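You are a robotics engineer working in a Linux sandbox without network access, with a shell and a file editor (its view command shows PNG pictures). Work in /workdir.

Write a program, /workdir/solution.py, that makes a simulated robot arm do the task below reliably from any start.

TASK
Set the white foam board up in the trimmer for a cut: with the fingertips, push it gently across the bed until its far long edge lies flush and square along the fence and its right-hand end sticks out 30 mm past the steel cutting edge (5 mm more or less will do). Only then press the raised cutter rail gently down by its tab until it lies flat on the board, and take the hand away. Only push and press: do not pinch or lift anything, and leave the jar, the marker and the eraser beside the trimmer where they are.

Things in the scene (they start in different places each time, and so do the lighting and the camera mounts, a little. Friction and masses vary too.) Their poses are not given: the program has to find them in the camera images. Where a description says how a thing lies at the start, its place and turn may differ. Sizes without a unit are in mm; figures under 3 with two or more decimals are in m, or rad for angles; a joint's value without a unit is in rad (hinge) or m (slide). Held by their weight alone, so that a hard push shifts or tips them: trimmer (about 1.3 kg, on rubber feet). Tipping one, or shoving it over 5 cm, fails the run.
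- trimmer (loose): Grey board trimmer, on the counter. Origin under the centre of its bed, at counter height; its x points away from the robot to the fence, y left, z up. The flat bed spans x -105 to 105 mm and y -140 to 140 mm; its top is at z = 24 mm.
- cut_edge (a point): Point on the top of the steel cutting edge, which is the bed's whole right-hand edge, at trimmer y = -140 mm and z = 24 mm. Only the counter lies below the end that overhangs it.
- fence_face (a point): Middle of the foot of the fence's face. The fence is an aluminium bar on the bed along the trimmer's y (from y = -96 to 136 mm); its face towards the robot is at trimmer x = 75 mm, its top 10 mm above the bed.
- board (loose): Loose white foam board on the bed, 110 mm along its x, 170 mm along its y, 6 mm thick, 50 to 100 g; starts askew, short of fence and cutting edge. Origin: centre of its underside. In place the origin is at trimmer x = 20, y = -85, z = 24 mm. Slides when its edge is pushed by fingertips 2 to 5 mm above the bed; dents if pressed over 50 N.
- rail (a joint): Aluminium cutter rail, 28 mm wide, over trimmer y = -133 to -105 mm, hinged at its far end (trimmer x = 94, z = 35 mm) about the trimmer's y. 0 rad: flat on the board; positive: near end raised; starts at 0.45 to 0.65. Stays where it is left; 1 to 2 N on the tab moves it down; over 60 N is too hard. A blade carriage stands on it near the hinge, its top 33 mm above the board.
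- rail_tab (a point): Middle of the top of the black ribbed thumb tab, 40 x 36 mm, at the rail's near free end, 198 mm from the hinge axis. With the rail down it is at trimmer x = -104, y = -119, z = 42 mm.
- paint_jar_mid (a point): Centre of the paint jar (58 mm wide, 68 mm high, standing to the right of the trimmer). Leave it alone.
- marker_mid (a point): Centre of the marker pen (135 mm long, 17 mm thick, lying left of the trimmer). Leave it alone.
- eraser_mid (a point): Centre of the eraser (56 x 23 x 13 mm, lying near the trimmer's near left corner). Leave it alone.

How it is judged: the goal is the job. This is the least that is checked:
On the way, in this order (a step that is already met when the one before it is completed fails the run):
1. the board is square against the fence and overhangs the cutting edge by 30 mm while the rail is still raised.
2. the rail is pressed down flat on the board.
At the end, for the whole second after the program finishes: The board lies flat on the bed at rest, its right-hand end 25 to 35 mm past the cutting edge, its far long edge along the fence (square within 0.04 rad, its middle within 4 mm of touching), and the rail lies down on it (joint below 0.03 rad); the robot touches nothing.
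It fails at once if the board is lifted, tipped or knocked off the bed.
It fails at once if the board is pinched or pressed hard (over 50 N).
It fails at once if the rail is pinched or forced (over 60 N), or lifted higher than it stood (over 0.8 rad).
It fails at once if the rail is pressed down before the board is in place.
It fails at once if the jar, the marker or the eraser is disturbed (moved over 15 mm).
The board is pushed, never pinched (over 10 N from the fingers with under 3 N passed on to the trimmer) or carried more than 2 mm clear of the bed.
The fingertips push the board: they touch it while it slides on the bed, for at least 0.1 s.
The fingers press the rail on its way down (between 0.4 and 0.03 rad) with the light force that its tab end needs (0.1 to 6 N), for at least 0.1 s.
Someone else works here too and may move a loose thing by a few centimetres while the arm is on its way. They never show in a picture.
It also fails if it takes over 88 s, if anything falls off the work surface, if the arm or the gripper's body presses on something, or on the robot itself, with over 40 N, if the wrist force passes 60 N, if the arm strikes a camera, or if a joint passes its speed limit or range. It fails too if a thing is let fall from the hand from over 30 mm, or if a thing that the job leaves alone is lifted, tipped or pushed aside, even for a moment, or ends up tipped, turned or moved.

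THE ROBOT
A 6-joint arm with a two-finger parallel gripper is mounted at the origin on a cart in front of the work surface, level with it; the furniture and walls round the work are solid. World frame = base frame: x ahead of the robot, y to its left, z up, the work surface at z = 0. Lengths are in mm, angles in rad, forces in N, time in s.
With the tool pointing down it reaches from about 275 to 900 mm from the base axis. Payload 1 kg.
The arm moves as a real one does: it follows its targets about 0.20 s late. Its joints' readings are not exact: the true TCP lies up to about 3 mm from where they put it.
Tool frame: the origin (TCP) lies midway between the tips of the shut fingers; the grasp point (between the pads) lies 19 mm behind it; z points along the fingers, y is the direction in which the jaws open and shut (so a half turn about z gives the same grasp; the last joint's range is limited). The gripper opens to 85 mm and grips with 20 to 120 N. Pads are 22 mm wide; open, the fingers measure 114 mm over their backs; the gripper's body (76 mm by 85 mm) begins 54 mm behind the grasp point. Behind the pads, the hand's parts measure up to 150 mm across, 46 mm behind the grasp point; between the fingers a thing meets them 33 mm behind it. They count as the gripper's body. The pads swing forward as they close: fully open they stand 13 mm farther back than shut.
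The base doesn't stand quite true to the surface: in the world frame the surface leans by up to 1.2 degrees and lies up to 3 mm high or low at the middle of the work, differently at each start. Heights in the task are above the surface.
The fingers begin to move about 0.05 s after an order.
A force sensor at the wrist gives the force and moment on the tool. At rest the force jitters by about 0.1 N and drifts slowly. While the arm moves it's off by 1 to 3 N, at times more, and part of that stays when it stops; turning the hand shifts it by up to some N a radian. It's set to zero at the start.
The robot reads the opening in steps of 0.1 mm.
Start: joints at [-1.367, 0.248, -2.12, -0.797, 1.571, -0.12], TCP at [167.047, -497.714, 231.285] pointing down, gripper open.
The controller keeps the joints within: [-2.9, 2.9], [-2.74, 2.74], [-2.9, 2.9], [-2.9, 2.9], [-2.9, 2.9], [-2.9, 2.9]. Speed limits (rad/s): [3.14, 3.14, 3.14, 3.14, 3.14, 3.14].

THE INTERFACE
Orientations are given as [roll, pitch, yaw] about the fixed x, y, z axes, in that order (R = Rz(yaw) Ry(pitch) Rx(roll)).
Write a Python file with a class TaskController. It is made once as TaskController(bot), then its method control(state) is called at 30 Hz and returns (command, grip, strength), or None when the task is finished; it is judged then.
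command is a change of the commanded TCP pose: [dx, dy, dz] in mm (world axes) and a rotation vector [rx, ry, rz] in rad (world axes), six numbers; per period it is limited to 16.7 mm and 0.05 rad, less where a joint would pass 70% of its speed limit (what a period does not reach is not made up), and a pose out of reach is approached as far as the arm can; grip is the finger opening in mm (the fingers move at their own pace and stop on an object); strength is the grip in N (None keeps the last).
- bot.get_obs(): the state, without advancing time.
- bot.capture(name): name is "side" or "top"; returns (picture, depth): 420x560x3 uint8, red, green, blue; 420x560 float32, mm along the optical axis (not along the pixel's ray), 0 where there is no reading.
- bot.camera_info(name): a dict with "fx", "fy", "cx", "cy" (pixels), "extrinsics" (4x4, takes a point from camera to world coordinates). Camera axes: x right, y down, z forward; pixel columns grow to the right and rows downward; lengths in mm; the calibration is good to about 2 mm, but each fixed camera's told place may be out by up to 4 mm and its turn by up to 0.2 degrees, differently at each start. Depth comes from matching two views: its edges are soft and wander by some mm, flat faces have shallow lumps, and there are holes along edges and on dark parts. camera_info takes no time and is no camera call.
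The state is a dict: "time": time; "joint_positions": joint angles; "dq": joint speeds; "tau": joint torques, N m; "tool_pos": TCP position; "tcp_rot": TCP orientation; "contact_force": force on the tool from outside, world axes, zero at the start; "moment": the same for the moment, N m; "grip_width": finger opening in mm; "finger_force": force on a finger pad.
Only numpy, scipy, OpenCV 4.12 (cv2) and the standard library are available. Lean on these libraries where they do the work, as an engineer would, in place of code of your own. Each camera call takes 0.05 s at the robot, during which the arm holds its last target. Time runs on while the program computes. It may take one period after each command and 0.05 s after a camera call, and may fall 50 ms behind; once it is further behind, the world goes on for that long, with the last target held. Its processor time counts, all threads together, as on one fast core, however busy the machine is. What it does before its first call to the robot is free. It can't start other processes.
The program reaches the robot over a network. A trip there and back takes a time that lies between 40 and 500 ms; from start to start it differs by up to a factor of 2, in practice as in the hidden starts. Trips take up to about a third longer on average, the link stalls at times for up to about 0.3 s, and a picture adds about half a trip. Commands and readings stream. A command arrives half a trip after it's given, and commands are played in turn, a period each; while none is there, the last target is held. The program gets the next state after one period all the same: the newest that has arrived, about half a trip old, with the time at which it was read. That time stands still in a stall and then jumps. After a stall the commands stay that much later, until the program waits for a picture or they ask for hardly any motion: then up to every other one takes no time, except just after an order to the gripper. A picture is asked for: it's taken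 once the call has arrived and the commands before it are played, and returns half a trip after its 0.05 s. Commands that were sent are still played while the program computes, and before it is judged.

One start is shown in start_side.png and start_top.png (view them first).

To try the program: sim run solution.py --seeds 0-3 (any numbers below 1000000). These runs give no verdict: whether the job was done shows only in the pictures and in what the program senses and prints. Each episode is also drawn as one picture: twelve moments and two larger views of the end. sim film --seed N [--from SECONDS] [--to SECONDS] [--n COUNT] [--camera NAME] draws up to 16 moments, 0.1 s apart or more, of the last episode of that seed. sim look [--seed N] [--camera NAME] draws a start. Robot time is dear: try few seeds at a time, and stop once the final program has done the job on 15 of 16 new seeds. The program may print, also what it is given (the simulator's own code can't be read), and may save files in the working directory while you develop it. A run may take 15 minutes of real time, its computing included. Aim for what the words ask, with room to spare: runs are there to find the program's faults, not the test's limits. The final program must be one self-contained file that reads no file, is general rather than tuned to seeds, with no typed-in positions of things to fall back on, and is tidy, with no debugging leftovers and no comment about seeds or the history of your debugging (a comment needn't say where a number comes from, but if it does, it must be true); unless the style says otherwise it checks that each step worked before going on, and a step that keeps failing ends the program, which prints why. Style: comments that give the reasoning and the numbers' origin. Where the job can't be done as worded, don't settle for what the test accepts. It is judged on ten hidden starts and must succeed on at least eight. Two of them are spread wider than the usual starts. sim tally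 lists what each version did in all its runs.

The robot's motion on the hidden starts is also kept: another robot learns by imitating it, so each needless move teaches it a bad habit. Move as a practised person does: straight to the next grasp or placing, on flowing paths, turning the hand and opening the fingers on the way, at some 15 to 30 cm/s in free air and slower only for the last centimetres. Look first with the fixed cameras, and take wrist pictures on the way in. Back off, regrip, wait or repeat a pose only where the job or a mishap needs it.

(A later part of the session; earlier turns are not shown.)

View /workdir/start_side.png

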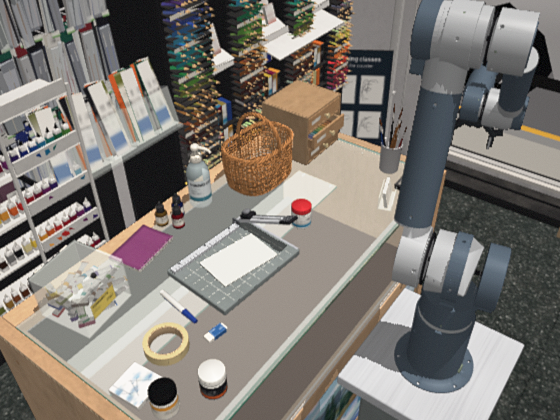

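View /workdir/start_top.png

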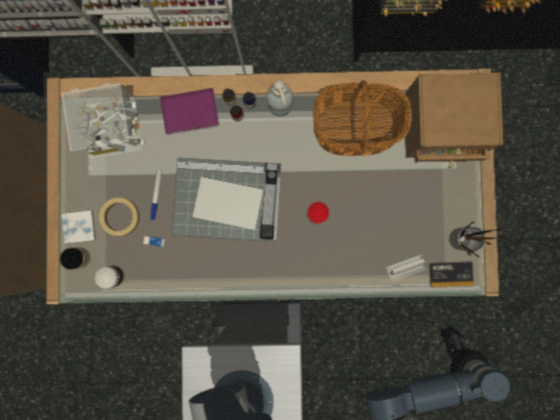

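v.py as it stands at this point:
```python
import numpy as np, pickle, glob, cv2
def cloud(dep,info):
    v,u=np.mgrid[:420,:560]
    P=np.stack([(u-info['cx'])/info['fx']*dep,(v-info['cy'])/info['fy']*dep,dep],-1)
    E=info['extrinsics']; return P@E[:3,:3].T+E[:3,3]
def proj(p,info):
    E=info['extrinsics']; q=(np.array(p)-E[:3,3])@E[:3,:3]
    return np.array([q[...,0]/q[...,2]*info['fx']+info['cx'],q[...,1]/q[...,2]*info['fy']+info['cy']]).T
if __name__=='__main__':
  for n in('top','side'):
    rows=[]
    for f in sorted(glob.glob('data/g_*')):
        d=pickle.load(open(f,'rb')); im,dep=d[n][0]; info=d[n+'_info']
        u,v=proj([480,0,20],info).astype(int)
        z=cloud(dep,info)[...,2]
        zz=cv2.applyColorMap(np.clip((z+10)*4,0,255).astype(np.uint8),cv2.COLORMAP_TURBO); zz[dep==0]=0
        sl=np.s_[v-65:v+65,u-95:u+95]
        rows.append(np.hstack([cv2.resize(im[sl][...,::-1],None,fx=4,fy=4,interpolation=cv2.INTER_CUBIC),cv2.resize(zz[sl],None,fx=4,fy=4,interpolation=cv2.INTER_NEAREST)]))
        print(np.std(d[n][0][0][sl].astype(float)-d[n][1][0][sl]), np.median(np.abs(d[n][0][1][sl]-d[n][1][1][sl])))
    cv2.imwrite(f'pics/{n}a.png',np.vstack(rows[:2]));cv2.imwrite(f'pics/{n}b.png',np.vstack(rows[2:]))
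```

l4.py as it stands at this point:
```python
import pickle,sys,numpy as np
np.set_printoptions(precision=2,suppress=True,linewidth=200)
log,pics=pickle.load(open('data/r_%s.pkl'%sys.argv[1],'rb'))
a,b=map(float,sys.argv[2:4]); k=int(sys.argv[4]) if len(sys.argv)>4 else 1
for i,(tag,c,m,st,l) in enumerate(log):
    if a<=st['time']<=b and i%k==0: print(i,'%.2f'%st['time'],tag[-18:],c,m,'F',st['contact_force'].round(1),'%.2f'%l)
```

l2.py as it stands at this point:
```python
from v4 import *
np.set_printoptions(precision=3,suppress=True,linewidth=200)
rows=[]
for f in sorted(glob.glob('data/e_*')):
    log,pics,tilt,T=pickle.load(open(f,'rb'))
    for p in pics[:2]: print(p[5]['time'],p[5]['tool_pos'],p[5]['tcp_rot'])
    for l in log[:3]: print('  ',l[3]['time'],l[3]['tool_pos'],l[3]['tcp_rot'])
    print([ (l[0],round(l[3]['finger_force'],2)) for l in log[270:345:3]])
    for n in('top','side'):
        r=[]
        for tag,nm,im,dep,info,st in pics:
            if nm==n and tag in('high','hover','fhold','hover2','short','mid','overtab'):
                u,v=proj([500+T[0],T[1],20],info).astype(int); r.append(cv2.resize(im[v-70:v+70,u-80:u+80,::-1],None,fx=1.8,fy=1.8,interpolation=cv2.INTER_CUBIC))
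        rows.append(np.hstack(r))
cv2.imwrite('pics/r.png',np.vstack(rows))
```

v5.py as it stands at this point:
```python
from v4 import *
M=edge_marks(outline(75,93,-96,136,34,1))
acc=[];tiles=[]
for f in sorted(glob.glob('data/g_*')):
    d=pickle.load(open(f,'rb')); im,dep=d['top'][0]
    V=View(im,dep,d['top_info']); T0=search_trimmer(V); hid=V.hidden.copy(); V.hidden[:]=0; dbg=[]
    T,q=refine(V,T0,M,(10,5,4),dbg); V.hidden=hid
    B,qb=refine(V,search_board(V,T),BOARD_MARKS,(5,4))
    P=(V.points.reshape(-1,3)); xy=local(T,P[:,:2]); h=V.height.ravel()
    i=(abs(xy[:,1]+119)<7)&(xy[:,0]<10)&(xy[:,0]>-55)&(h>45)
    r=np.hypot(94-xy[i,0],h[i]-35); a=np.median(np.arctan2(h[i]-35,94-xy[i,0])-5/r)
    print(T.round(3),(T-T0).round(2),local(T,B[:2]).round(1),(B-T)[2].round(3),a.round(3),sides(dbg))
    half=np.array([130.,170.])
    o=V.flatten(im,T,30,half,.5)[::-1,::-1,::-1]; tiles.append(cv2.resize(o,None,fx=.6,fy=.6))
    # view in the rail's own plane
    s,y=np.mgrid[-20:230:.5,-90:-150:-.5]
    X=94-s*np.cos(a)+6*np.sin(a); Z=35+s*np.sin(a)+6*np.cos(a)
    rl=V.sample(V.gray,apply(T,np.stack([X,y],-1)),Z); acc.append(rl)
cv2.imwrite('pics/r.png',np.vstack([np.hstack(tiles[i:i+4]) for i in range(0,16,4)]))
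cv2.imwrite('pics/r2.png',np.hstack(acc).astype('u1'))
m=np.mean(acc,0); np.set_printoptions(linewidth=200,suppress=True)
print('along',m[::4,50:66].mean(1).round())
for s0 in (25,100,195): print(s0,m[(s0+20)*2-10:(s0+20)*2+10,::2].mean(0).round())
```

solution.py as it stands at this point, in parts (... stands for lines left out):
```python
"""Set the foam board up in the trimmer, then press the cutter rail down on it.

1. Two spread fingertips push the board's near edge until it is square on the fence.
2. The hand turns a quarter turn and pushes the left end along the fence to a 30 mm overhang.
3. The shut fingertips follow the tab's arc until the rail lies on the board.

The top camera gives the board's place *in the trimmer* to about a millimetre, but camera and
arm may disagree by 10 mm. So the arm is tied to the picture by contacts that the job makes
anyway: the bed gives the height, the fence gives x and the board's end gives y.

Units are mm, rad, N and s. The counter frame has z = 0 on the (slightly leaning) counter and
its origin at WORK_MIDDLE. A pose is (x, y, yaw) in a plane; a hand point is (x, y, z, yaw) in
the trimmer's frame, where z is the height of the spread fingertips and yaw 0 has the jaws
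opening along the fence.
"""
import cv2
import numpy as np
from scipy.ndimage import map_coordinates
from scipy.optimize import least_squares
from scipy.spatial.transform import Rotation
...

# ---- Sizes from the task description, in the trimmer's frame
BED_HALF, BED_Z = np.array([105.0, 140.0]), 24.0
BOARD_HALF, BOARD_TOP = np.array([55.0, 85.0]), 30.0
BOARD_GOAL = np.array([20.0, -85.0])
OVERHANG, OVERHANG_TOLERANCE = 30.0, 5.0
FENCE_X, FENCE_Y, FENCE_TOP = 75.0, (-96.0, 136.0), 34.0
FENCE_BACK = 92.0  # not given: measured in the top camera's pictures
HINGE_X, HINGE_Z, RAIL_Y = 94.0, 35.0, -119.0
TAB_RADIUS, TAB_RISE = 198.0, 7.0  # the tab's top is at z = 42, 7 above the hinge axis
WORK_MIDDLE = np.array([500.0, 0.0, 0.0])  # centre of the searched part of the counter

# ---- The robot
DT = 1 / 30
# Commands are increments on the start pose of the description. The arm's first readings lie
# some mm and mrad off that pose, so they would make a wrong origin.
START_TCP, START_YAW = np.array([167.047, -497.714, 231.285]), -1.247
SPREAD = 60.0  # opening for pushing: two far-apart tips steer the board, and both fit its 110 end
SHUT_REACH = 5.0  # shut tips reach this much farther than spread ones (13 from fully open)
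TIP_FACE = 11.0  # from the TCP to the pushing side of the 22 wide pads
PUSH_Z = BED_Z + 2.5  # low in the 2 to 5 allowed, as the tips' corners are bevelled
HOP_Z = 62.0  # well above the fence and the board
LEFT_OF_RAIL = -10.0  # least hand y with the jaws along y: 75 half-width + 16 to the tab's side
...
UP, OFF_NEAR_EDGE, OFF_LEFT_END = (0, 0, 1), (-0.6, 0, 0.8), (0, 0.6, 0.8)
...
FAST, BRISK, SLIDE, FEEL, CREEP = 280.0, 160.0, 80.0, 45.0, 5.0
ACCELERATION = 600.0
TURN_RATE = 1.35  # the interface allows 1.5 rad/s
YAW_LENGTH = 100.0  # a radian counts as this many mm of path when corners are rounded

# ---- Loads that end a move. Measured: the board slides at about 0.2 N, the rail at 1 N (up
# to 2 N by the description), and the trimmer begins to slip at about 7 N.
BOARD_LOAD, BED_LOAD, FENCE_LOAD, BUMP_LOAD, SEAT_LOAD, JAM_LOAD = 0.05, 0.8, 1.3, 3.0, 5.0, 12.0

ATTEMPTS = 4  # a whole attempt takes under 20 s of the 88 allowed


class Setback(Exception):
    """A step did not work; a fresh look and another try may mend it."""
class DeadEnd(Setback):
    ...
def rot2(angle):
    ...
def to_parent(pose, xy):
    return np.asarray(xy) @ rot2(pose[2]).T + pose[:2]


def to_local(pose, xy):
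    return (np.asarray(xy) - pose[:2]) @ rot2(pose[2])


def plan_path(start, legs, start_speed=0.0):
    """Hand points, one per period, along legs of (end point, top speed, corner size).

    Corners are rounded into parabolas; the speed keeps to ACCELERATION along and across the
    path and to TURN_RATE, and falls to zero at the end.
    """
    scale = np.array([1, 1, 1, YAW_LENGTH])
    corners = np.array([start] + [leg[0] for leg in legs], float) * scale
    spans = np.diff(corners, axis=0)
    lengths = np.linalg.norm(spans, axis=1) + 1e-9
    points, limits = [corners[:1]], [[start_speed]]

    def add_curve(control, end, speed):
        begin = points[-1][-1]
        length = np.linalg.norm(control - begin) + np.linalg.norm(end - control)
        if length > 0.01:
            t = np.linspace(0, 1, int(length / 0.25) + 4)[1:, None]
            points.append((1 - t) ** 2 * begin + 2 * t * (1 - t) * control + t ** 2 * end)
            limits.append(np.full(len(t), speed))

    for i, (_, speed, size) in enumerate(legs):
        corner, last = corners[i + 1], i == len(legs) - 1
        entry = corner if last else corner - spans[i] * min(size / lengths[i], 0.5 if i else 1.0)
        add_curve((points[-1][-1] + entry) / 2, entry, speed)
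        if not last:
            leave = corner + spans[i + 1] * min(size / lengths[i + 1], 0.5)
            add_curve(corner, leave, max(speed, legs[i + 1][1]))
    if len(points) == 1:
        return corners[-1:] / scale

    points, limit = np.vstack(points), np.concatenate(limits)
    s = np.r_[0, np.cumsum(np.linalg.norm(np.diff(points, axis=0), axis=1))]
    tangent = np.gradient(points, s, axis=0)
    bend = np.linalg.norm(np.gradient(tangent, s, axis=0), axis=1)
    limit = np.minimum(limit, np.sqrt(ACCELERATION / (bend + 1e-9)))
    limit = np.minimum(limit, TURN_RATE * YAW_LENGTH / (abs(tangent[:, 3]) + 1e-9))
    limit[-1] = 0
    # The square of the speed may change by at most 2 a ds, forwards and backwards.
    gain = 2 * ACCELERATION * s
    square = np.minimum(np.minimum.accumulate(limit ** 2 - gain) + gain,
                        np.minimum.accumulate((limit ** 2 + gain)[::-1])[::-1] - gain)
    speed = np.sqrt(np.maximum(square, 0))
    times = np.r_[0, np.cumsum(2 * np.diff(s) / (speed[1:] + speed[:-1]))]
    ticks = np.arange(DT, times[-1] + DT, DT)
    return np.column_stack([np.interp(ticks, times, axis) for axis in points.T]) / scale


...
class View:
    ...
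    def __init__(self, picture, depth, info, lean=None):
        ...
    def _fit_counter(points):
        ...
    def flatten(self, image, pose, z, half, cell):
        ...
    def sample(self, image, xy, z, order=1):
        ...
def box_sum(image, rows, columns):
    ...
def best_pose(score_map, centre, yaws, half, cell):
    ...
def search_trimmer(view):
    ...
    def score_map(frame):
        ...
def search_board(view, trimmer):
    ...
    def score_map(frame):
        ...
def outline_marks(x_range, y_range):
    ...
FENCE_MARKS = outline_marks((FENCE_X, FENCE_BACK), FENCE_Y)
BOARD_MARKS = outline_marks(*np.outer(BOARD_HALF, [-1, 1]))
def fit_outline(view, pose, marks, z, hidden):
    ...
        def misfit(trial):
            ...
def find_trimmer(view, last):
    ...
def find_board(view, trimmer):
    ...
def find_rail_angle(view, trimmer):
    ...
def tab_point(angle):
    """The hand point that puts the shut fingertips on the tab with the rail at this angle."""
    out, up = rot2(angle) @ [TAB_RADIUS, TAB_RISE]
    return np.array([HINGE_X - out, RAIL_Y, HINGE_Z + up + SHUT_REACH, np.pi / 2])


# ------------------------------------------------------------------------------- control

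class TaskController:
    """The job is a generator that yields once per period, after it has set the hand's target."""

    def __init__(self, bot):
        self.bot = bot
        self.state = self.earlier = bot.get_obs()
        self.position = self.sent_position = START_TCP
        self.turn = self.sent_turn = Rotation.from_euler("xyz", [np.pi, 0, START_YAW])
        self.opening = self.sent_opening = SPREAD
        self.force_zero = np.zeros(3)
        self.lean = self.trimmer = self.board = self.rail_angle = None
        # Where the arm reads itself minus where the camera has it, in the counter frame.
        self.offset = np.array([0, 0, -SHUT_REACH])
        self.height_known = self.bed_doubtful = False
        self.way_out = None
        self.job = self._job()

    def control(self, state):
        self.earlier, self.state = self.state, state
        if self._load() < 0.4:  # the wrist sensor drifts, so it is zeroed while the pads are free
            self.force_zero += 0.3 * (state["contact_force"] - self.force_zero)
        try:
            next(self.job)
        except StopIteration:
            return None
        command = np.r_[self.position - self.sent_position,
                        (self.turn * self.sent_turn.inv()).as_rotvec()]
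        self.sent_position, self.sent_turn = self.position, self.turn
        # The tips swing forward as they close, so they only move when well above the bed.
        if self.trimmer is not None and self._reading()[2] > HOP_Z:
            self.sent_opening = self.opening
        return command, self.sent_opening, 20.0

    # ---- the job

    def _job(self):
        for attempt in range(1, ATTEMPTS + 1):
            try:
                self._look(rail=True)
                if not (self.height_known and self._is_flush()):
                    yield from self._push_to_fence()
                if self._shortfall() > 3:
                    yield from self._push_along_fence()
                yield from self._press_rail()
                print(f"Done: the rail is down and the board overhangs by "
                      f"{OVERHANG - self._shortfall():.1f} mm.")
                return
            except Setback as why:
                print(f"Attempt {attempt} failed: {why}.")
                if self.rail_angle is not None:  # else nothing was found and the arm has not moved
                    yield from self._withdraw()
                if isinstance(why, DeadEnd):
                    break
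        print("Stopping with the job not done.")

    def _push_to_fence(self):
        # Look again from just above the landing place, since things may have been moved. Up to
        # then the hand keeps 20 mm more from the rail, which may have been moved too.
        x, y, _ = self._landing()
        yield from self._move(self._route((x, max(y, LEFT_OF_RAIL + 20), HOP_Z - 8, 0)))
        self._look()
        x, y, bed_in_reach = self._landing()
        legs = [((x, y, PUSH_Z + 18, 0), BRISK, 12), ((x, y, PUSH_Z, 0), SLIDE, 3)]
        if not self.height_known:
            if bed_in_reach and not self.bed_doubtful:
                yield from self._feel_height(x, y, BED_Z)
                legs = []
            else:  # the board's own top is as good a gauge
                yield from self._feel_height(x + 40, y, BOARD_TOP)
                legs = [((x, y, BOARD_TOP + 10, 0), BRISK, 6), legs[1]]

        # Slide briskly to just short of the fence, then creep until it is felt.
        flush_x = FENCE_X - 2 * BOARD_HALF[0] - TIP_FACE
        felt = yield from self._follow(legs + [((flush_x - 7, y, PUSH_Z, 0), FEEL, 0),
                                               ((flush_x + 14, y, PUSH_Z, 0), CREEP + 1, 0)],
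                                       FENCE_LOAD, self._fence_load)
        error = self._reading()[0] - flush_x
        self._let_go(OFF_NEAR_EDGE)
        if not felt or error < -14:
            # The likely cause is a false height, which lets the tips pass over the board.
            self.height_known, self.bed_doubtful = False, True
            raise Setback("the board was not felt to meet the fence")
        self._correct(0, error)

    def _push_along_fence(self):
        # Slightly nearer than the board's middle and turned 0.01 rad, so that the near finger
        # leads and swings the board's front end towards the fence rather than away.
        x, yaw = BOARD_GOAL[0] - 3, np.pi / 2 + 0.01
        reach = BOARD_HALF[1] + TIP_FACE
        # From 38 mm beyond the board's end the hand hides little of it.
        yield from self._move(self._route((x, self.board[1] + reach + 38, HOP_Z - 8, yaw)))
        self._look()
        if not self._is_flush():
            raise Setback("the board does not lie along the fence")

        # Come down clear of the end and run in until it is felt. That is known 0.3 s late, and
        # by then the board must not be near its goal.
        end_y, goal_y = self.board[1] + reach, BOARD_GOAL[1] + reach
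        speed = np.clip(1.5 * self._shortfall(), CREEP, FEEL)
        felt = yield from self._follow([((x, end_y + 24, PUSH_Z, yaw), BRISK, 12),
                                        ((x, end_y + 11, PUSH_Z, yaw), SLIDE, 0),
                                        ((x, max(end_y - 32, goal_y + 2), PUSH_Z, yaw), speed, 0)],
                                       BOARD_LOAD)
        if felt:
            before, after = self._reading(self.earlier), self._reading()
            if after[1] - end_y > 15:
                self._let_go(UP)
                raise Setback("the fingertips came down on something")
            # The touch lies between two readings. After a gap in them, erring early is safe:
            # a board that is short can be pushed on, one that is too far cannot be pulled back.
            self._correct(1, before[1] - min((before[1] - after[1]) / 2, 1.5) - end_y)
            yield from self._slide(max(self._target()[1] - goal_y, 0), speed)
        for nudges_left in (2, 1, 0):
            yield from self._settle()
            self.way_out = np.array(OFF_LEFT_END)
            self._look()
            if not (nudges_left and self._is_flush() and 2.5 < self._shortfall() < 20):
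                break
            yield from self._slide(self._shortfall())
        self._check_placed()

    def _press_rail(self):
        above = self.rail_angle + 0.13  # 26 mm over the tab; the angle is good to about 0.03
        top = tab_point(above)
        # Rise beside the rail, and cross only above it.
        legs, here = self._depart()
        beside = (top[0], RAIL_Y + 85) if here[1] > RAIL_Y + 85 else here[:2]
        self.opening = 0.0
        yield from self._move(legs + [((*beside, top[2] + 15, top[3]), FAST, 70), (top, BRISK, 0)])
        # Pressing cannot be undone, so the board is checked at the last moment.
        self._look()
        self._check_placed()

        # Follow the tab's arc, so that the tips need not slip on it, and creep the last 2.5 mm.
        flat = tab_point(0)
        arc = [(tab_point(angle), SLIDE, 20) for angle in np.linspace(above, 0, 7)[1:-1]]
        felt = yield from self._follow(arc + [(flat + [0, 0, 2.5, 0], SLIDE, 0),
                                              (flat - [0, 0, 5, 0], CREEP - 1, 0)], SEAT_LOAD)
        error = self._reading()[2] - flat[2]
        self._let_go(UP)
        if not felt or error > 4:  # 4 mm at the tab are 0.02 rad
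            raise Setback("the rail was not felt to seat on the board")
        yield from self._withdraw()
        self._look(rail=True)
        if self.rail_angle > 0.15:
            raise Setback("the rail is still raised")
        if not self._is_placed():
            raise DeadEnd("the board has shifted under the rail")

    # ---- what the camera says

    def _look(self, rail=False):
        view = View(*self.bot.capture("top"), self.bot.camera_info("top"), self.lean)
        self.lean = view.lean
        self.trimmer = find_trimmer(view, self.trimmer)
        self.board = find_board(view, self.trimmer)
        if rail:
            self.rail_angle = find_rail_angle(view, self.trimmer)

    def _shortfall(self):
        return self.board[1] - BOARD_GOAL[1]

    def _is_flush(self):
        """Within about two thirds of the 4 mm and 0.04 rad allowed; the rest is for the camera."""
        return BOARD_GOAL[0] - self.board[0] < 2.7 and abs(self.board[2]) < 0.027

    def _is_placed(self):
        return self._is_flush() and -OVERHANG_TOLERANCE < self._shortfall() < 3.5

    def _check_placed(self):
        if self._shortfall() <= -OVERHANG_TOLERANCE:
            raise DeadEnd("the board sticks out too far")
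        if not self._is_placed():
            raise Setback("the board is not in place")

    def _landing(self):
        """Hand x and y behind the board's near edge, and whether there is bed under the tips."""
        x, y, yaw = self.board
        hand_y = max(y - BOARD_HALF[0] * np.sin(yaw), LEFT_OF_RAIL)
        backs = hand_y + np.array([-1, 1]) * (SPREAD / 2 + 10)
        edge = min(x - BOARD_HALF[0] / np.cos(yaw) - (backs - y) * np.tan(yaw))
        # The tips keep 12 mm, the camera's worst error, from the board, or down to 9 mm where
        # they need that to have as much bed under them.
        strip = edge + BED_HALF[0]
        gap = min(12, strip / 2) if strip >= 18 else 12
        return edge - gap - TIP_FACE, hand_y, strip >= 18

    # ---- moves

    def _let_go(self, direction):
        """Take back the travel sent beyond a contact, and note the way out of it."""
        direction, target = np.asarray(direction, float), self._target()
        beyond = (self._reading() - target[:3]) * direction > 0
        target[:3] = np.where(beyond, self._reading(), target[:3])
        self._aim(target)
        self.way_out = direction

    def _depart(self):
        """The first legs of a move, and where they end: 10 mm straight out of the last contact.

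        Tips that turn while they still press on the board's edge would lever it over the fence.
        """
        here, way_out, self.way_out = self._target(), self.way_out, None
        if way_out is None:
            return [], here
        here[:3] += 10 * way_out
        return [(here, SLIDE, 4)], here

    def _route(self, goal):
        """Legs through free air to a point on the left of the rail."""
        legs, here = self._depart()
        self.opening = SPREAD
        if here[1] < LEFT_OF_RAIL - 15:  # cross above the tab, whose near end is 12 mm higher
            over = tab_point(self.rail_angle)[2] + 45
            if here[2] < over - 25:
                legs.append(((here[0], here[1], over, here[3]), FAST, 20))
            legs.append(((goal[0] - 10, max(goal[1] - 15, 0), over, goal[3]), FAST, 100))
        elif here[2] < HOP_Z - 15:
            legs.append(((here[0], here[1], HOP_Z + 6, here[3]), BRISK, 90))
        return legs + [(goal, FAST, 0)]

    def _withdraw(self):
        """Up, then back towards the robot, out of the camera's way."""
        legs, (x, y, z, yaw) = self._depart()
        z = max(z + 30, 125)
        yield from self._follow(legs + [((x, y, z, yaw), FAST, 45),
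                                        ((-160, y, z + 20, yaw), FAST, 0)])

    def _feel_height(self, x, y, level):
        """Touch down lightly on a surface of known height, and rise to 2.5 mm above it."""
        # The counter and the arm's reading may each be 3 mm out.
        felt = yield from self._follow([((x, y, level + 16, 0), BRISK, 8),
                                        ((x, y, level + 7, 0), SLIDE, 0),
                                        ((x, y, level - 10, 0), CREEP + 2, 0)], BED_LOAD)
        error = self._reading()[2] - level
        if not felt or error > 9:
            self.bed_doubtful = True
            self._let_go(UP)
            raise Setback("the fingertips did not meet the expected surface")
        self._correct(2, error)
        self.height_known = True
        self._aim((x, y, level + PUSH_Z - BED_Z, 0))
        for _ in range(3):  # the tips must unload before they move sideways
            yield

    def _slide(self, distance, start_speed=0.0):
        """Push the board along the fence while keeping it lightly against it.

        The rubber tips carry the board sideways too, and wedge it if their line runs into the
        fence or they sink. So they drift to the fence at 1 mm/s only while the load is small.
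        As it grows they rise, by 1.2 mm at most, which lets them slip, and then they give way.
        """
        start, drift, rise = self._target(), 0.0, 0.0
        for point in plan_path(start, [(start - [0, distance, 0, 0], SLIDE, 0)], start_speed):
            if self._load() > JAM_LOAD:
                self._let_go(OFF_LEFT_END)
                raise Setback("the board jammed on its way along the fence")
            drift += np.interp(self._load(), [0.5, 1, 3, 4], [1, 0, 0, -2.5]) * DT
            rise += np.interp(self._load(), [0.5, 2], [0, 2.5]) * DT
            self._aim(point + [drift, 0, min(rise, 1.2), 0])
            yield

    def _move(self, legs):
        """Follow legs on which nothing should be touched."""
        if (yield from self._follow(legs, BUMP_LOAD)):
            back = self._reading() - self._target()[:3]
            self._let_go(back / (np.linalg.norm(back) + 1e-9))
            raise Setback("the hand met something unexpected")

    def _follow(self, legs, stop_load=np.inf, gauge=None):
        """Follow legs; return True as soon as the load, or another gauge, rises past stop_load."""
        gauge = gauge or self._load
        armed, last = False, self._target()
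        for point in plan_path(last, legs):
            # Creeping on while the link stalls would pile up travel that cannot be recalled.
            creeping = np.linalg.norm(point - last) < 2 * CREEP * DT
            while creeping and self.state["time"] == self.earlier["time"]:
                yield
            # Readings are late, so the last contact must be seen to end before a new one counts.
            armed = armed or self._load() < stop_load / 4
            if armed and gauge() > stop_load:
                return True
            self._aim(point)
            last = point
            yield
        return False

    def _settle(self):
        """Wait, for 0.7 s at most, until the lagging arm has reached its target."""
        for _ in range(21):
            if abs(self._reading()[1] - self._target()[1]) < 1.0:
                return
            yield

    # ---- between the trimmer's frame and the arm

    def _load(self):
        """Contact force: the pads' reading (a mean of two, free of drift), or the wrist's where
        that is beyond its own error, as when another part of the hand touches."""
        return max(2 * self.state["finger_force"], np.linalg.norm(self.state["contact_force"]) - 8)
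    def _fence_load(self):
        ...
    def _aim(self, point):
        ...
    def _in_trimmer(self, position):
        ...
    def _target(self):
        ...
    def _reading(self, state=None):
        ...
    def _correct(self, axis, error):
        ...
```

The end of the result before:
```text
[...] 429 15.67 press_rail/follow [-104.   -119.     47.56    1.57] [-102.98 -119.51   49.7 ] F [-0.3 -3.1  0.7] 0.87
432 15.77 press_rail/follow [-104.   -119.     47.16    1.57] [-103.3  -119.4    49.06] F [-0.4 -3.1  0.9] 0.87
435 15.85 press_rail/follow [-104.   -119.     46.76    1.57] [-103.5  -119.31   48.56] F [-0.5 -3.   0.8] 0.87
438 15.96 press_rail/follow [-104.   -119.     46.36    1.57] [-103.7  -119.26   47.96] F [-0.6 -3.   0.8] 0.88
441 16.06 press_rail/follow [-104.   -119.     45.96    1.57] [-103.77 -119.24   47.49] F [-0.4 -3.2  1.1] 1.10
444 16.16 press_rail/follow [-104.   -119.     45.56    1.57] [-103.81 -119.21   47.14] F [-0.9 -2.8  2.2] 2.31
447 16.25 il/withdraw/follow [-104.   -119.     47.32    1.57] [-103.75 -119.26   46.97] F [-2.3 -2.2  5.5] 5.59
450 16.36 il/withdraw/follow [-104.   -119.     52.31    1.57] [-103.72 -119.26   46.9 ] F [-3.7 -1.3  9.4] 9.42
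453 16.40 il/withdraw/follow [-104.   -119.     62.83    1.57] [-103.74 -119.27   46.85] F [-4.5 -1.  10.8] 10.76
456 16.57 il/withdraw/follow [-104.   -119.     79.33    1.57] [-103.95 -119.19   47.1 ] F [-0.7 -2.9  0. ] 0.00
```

```bash
cd /workdir; cat > ed.py <<'E'
s=open('solution.py').read()
def rep(a,b):
    global s
    assert s.count(a)==1,(s.count(a),a); s=s.replace(a,b)
a=s.index("        # Come down clear of the end and run in"); b=s.index("    def _press_rail")
s=s[:a]+'''        # Come down clear of the end and run straight on into the push.
        end_y, goal_y = self.board[1] + reach, BOARD_GOAL[1] + reach
        legs = [((x, end_y + 24, PUSH_Z, yaw), BRISK, 12)]
        if self._shortfall() > 2 * CAMERA_ERROR:
            # A board that is too far cannot be pulled back, so stop short and measure once.
            yield from self._slide(legs + [((x, goal_y + CAMERA_ERROR, PUSH_Z, yaw), SLIDE, 0)])
            self._look()
            error = self._reading(self.bot.get_obs())[1] - (self.board[1] + reach)
            if abs(error) > 1.5 * CAMERA_ERROR:
                self.height_known = False
                raise Setback("the board did not follow the fingertips")
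            self._correct(1, error)
            legs, (x, _, z, yaw) = [], self._target()
            yield from self._slide([((x, min(goal_y, self._target()[1]), z, yaw), FEEL, 0)])
        else:  # only after a mishap, when y has been measured already
            yield from self._slide(legs + [((x, goal_y, PUSH_Z, yaw), FEEL, 0)])

'''.replace("            legs, (x, _, z, yaw) = [], self._target()\n            yield from self._slide([((x, min(goal_y, self._target()[1]), z, yaw), FEEL, 0)])","            x, y, z, yaw = self._target()\n            yield from self._slide([((x, min(y, goal_y), z, yaw), FEEL, 0)])")+s[b:]
a=s.index("    def _slide("); b=s.index("    def _move(")
s=s[:a]+'''    def _slide(self, legs):
        """Push the board along the fence, keeping it lightly against it, and come to rest.

        The rubber tips carry the board sideways too, and wedge it if their line runs into the
        fence or they sink. So they drift to the fence at 1 mm/s only while the load is small.
        As it grows they rise, by 1.2 mm at most, which lets them slip, and then they give way.
        """
        drift = rise = 0.0
        for point in plan_path(self._target(), legs):
            load = self._load()
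            if load > JAM_LOAD:
                self._let_go(OFF_LEFT_END)
                raise Setback("the board jammed on its way along the fence")
            drift += np.interp(load, [0, 0.05, 0.5, 1, 3, 4], [0, 1, 1, 0, 0, -2.5]) * DT
            rise += np.interp(load, [0.5, 2], [0, 2.5]) * DT
            self._aim(point + [drift, 0, min(rise, 1.2), 0])
            yield
        self.way_out = np.array(OFF_LEFT_END)
        # The arm lags. Once a late reading shows it 2 mm short, it has all but arrived.
        for _ in range(24):
            if self._reading()[1] - self._target()[1] < 2:
                break
            yield

'''+s[b:]
a=s.index("    def _settle("); b=s.index("    # ---- between the trimmer")
s=s[:a]+s[b:]
rep("BOARD_LOAD, BED_LOAD, FENCE_LOAD, BUMP_LOAD, SEAT_LOAD, JAM_LOAD = 0.05, 0.8,","BED_LOAD, FENCE_LOAD, BUMP_LOAD, SEAT_LOAD, JAM_LOAD = 0.8,")
rep("FENCE_BACK = 92.0","FENCE_BACK = 93.0")
rep('''
# ---- The robot
''','''# How far camera and arm can disagree: 4 (camera's place) + 5 (0.2 degrees at 1.4 m) + 3 (arm).
CAMERA_ERROR = 12.0

# ---- The robot
''')
rep('''arm may disagree by 10 mm. So the arm is tied to the picture by contacts that the job makes
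anyway: the bed gives the height, the fence gives x and the board's end gives y.''','''arm may disagree by a centimetre. So the arm is tied to the picture by touch: the bed gives
the height, the fence gives x, and the board's end, seen against the fingertips, gives y.''')
rep('''        # The tips keep 12 mm, the camera's worst error, from the board, or down to 9 mm where
        # they need that to have as much bed under them.
        strip = edge + BED_HALF[0]
        gap = min(12, strip / 2) if strip >= 18 else 12
        return edge - gap - TIP_FACE, hand_y, strip >= 18''','''        # The tips keep the camera's worst error from the board, or down to 9 mm where they need
        # that to have as much bed under them.
        strip = edge + BED_HALF[0]
        bed_in_reach = strip >= 18
        gap = min(CAMERA_ERROR, strip / 2) if bed_in_reach else CAMERA_ERROR
        return edge - gap - TIP_FACE, hand_y, bed_in_reach''')
rep("def plan_path(start, legs, start_speed=0.0):","def plan_path(start, legs):"); rep("[[start_speed]]","[[0.0]]")
rep("and falls to zero at the end.","from rest to rest.")
rep("level + 7, 0), SLIDE","level + 7.5, 0), SLIDE")
rep('''        self.state = self.earlier = bot.get_obs()''','''        self.state, self.stalled = bot.get_obs(), False''')
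rep('''        self.earlier, self.state = self.state, state''','''        self.state, self.stalled = state, state["time"] == self.state["time"]''')
rep('''self.state["time"] == self.earlier["time"]''','''self.stalled''')
open('solution.py','w').write(s)
E
python3 ed.py; cat solution.py hooks.txt > dev.py; sim run dev.py --seeds 4-11 | grep -v drawn
```

```text
seed 4: ran (21.14 s, 0.47 s of it while the program computed)
  peaks (forces smoothed over 0.04 s; joint_speed as a share of its limit): {'wrist_N': 20.85, 'joint_speed': 0.37}
  printed:
    0.0 look [-11.407 -22.109  -0.173] [-7.284  3.224 -0.104] rail 0.59
    3.2 look [-11.414 -22.214  -0.171] [-8.034  3.385 -0.107] 
    5.1 corr z 3.2
    8.4 corr x 4.5
    10.3 look [-10.948 -24.14   -0.16 ] [19.255 10.542 -0.007] 
    12.6 look [-10.864 -23.894  -0.153] [ 17.836 -73.278  -0.015] 
    12.6 corr y 0.2
    15.0 look [-10.719 -23.547  -0.157] [ 17.768 -85.732  -0.016] 
    19.3 look [-10.63  -23.425  -0.157] [ 17.996 -85.866  -0.017] rail -0.00
    Done: the rail is down and the board overhangs by 30.9 mm.
    id 23799
    to_fence/follow clear 2.3..2.5; slide clear 1.1..3.1; 5.1s 19.6N push_to_fence/feel_height; 8.3s 7.5N push_to_fence/follow; 18.1s 13.6N press_rail/follow
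    seat z -0.08786454268728505
seed 5: ran (20.36 s, 0.47 s of it while the program computed)
  peaks (forces smoothed over 0.04 s; joint_speed as a share of its limit): {'wrist_N': 17.6, 'joint_speed': 0.37}
  printed:
    0.0 look [54.57  -3.019 -0.087] [-17.135   3.929  -0.146] rail 0.44
    3.2 look [54.53  -3.058 -0.088] [-17.575   3.952  -0.145] 
    5.0 corr z 2.6
    8.0 corr x 1.5
    9.8 look [54.71  -3.123 -0.087] [20.064 11.876  0.001] 
    12.2 look [54.605 -3.296 -0.086] [ 19.753 -72.981  -0.002] 
    12.2 corr y 0.4
    14.7 look [54.614 -3.117 -0.087] [ 19.817 -85.608  -0.003] 
    18.5 look [54.629 -2.857 -0.087] [ 20.06  -85.897  -0.003] rail 0.03
    Done: the rail is down and the board overhangs by 30.9 mm.
    id 34310
    to_fence/follow clear 2.1..3.4; slide clear 0.9..3.1; 5.0s 16.4N push_to_fence/feel_height; 7.9s 7.1N push_to_fence/follow; 17.3s 14.0N press_rail/follow
    seat z 0.14186268313314088
seed 6: ran (21.02 s, 0.46 s of it while the program computed)
  peaks (forces smoothed over 0.04 s; joint_speed as a share of its limit): {'wrist_N': 18.18, 'joint_speed': 0.37}
  printed:
    0.0 look [47.426  8.625 -0.049] [-0.65  15.814 -0.055] rail 0.56
    3.4 look [47.371  8.6   -0.049] [-1.148 15.903 -0.053] 
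    5.1 corr z 4.1
    7.4 corr x -0.7
    9.2 look [47.539  8.638 -0.049] [20.067 18.77  -0.001] 
    11.9 look [47.628  8.37  -0.046] [ 19.46  -74.531  -0.002] 
    11.9 corr y 2.0
    14.5 look [47.664  8.311 -0.045] [ 18.858 -85.359  -0.007] 
    19.0 look [47.572  8.609 -0.047] [ 19.79  -85.61   -0.004] rail -0.01
    Done: the rail is down and the board overhangs by 30.6 mm.
    id 35827
    to_fence/follow clear 2.1..3.4; slide clear 0.9..2.5; 5.1s 16.7N push_to_fence/feel_height; 7.3s 8.4N push_to_fence/follow; 15.6s 13.8N press_rail/follow
    seat z -0.2458236925036914
seed 7: ran (20.39 s, 0.45 s of it while the program computed)
  peaks (forces smoothed over 0.04 s; joint_speed as a share of its limit): {'wrist_N': 16.84, 'joint_speed': 0.37}
  printed:
    0.0 look [54.776 25.415 -0.108] [-13.117  26.699   0.102] rail 0.59
    3.4 look [54.819 25.473 -0.108] [-13.239  26.626   0.105] 
    4.9 corr z 5.0
    7.3 corr x -1.0
    9.2 look [54.666 25.56  -0.109] [20.075 19.909  0.002] 
    11.8 look [54.501 25.545 -0.109] [ 20.143 -72.934  -0.001] 
    11.8 corr y 0.2
    14.4 look [54.754 25.497 -0.108] [ 19.614 -84.873  -0.003] 
    18.5 look [54.84  25.452 -0.107] [ 19.762 -84.856  -0.005] rail -0.02
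    Done: the rail is down and the board overhangs by 29.9 mm.
    id 32634
    to_fence/follow clear 2.2..3.1; slide clear 0.7..2.6; 4.9s 16.0N push_to_fence/feel_height; 7.3s 7.4N push_to_fence/follow; 17.4s 11.9N press_rail/follow
    seat z 0.245129737442511
seed 8: ran (20.19 s, 0.49 s of it while the program computed)
  peaks (forces smoothed over 0.04 s; joint_speed as a share of its limit): {'wrist_N': 15.27, 'joint_speed': 0.35}
  printed:
    0.0 look [-12.629 -78.395   0.114] [-2.656  3.608 -0.04 ] rail 0.47
    3.0 look [-12.609 -78.432   0.115] [-3.143  3.633 -0.039] 
    5.1 corr z 0.4
    7.8 corr x 2.0
    9.6 look [-12.273 -79.078   0.115] [19.586  8.336  0.002] 
    12.1 look [-12.642 -78.516   0.115] [ 19.741 -73.823   0.001] 
    12.1 corr y 0.6
    14.5 look [-12.471 -78.577   0.116] [ 19.515 -85.108  -0.001] 
    18.3 look [-12.467 -78.481   0.116] [ 19.607 -85.176  -0.002] rail -0.00
    Done: the rail is down and the board overhangs by 30.2 mm.
    id 36834
    to_fence/follow clear 2.3..2.5; slide clear 2.5..3.1; 5.1s 15.1N push_to_fence/feel_height; 7.7s 6.7N push_to_fence/follow; 15.4s 11.2N press_rail/follow
    seat z 0.3227286679445598
seed 9: ran (20.43 s, 0.47 s of it while the program computed)
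  peaks (forces smoothed over 0.04 s; joint_speed as a share of its limit): {'wrist_N': 15.63, 'joint_speed': 0.38}
  printed:
    0.0 look [-36.696 -89.38    0.108] [-11.026  41.3     0.064] rail 0.45
    3.0 look [-36.713 -89.433   0.108] [-11.735  41.346   0.065] 
    5.3 corr z -0.9
    7.1 corr x -4.7
    9.0 look [-36.523 -89.327   0.107] [20.225 39.824 -0.001] 
    11.8 look [-36.581 -89.556   0.11 ] [ 20.068 -71.594  -0.001] 
    11.8 corr y -1.0
    14.4 look [-36.533 -89.543   0.11 ] [ 20.385 -85.182  -0.003] 
    18.4 look [-36.571 -89.481   0.11 ] [ 20.416 -85.196  -0.004] rail 0.02
    Done: the rail is down and the board overhangs by 30.2 mm.
    id 34174
    to_fence/follow clear 2.1..2.5; slide clear 1.5..3.2; 5.3s 15.9N push_to_fence/feel_height; 7.1s 7.4N push_to_fence/follow; 17.2s 12.3N press_rail/follow
    seat z 0.11142904136906395
seed 10: ran (20.61 s, 0.46 s of it while the program computed)
  peaks (forces smoothed over 0.04 s; joint_speed as a share of its limit): {'wrist_N': 19.26, 'joint_speed': 0.36}
  printed:
    0.0 look [  7.238 -43.375  -0.142] [-8.854 -8.573  0.108] rail 0.52
    3.1 look [  7.243 -43.415  -0.142] [-8.429 -8.554  0.106] 
    5.1 corr z 3.7
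    7.8 corr x 0.7
    9.7 look [  7.296 -43.729  -0.14 ] [ 19.557 -12.736  -0.002] 
    12.0 look [  7.447 -43.445  -0.141] [ 19.512 -71.926   0.007] 
    12.0 corr y -1.2
    14.6 look [  7.285 -43.47   -0.141] [ 19.819 -84.755   0.002] 
    18.7 look [  7.333 -43.348  -0.141] [ 19.682 -84.931   0.002] rail 0.01
    Done: the rail is down and the board overhangs by 29.9 mm.
    id 27619
    to_fence/follow clear 2.1..2.5; slide clear 2.0..3.1; 5.1s 17.4N push_to_fence/feel_height; 7.8s 7.6N push_to_fence/follow; 17.5s 12.9N press_rail/follow
    seat z 0.6639068383156257
seed 11: ran (24.37 s, 0.47 s of it while the program computed)
  peaks (forces smoothed over 0.04 s; joint_speed as a share of its limit): {'wrist_N': 14.11, 'joint_speed': 0.37}
  printed:
    0.0 look [ 23.338 -67.311  -0.19 ] [-32.953  -7.27   -0.073] rail 0.64
    3.1 look [ 23.33  -67.408  -0.189] [-33.254  -7.115  -0.071] 
    6.0 corr z -2.5
    11.0 corr x 7.3
    12.8 look [ 23.785 -66.676  -0.187] [20.179 -3.053 -0.001] 
    15.3 look [ 23.457 -67.343  -0.188] [ 20.044 -74.245   0.003] 
    15.3 corr y 2.2
    17.9 look [ 23.462 -67.537  -0.188] [ 20.404 -85.067   0.002] 
    22.5 look [ 23.472 -67.572  -0.187] [ 20.37  -84.914   0.002] rail 0.01
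    Done: the rail is down and the board overhangs by 29.9 mm.
    id 26707
    to_fence/follow clear 1.8..6.1; slide clear 1.0..3.4; 6.0s 13.5N push_to_fence/feel_height; 10.9s 10.2N push_to_fence/follow; 21.3s 13.8N press_rail/follow
    seat z -0.353259972707626
8 run
```

```bash
cd /workdir; cat > v6.py <<'E'
import pickle,sys,numpy as np,cv2
from solution import *
from v import proj
log,pics=pickle.load(open('data/r_%s.pkl'%sys.argv[1],'rb'))
T=None;lean=None;t=[]
for n,im,dep,info in pics:
    if n!='top': continue
    V=View(im,dep,info,lean); lean=V.lean; T=find_trimmer(V,T); B=find_board(V,T)
    if not t: T0=T
    half=np.array([140.,200.]);c=.6
    o=V.flatten(im,T0,32,half,c)[...,::-1].copy()
    o=np.clip((o.astype(float)-90)*1.8,0,255).astype('u1')
    for p in list(to_parent(T,FENCE_MARKS[::4,:2]))+list(to_parent(T,to_parent(B,BOARD_MARKS[::4,:2]))):
        q=(to_local(T0,p)+half)/c; cv2.circle(o,(int(round(q[1])),int(round(q[0]))),1,(0,0,255),-1)
    t.append(np.ascontiguousarray(o[::-1,::-1]))
while len(t)%3: t.append(t[0]*0)
cv2.imwrite('pics/r.png',np.vstack([np.hstack(t[i:i+3]) for i in range(0,len(t),3)]))
E
python3 v6.py 23799
cat > v7.py <<'E'
import pickle,glob,numpy as np,cv2,sys
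t=[]
for f in sorted(glob.glob('data/r_*'),key=lambda f:__import__('os').path.getmtime(f))[-int(sys.argv[1]):]:
    log,pics=pickle.load(open(f,'rb')); p=[x for x in pics if x[0]=='top']
    a,b=p[0][1].mean(2),p[-1][1].mean(2)
    o=np.dstack([a,b,b]).astype('u1')[90:300,60:380]; o=cv2.resize(o,None,fx=1.4,fy=1.4); cv2.putText(o,f[7:-4],(5,15),0,.5,(0,0,255)); t.append(o)
while len(t)%4: t.append(t[0]*0)
cv2.imwrite('pics/r2.png',np.vstack([np.hstack(t[i:i+4]) for i in range(0,len(t),4)]))
E
python3 v7.py 12
```

View /workdir/pics/r.png

View /workdir/pics/r2.png

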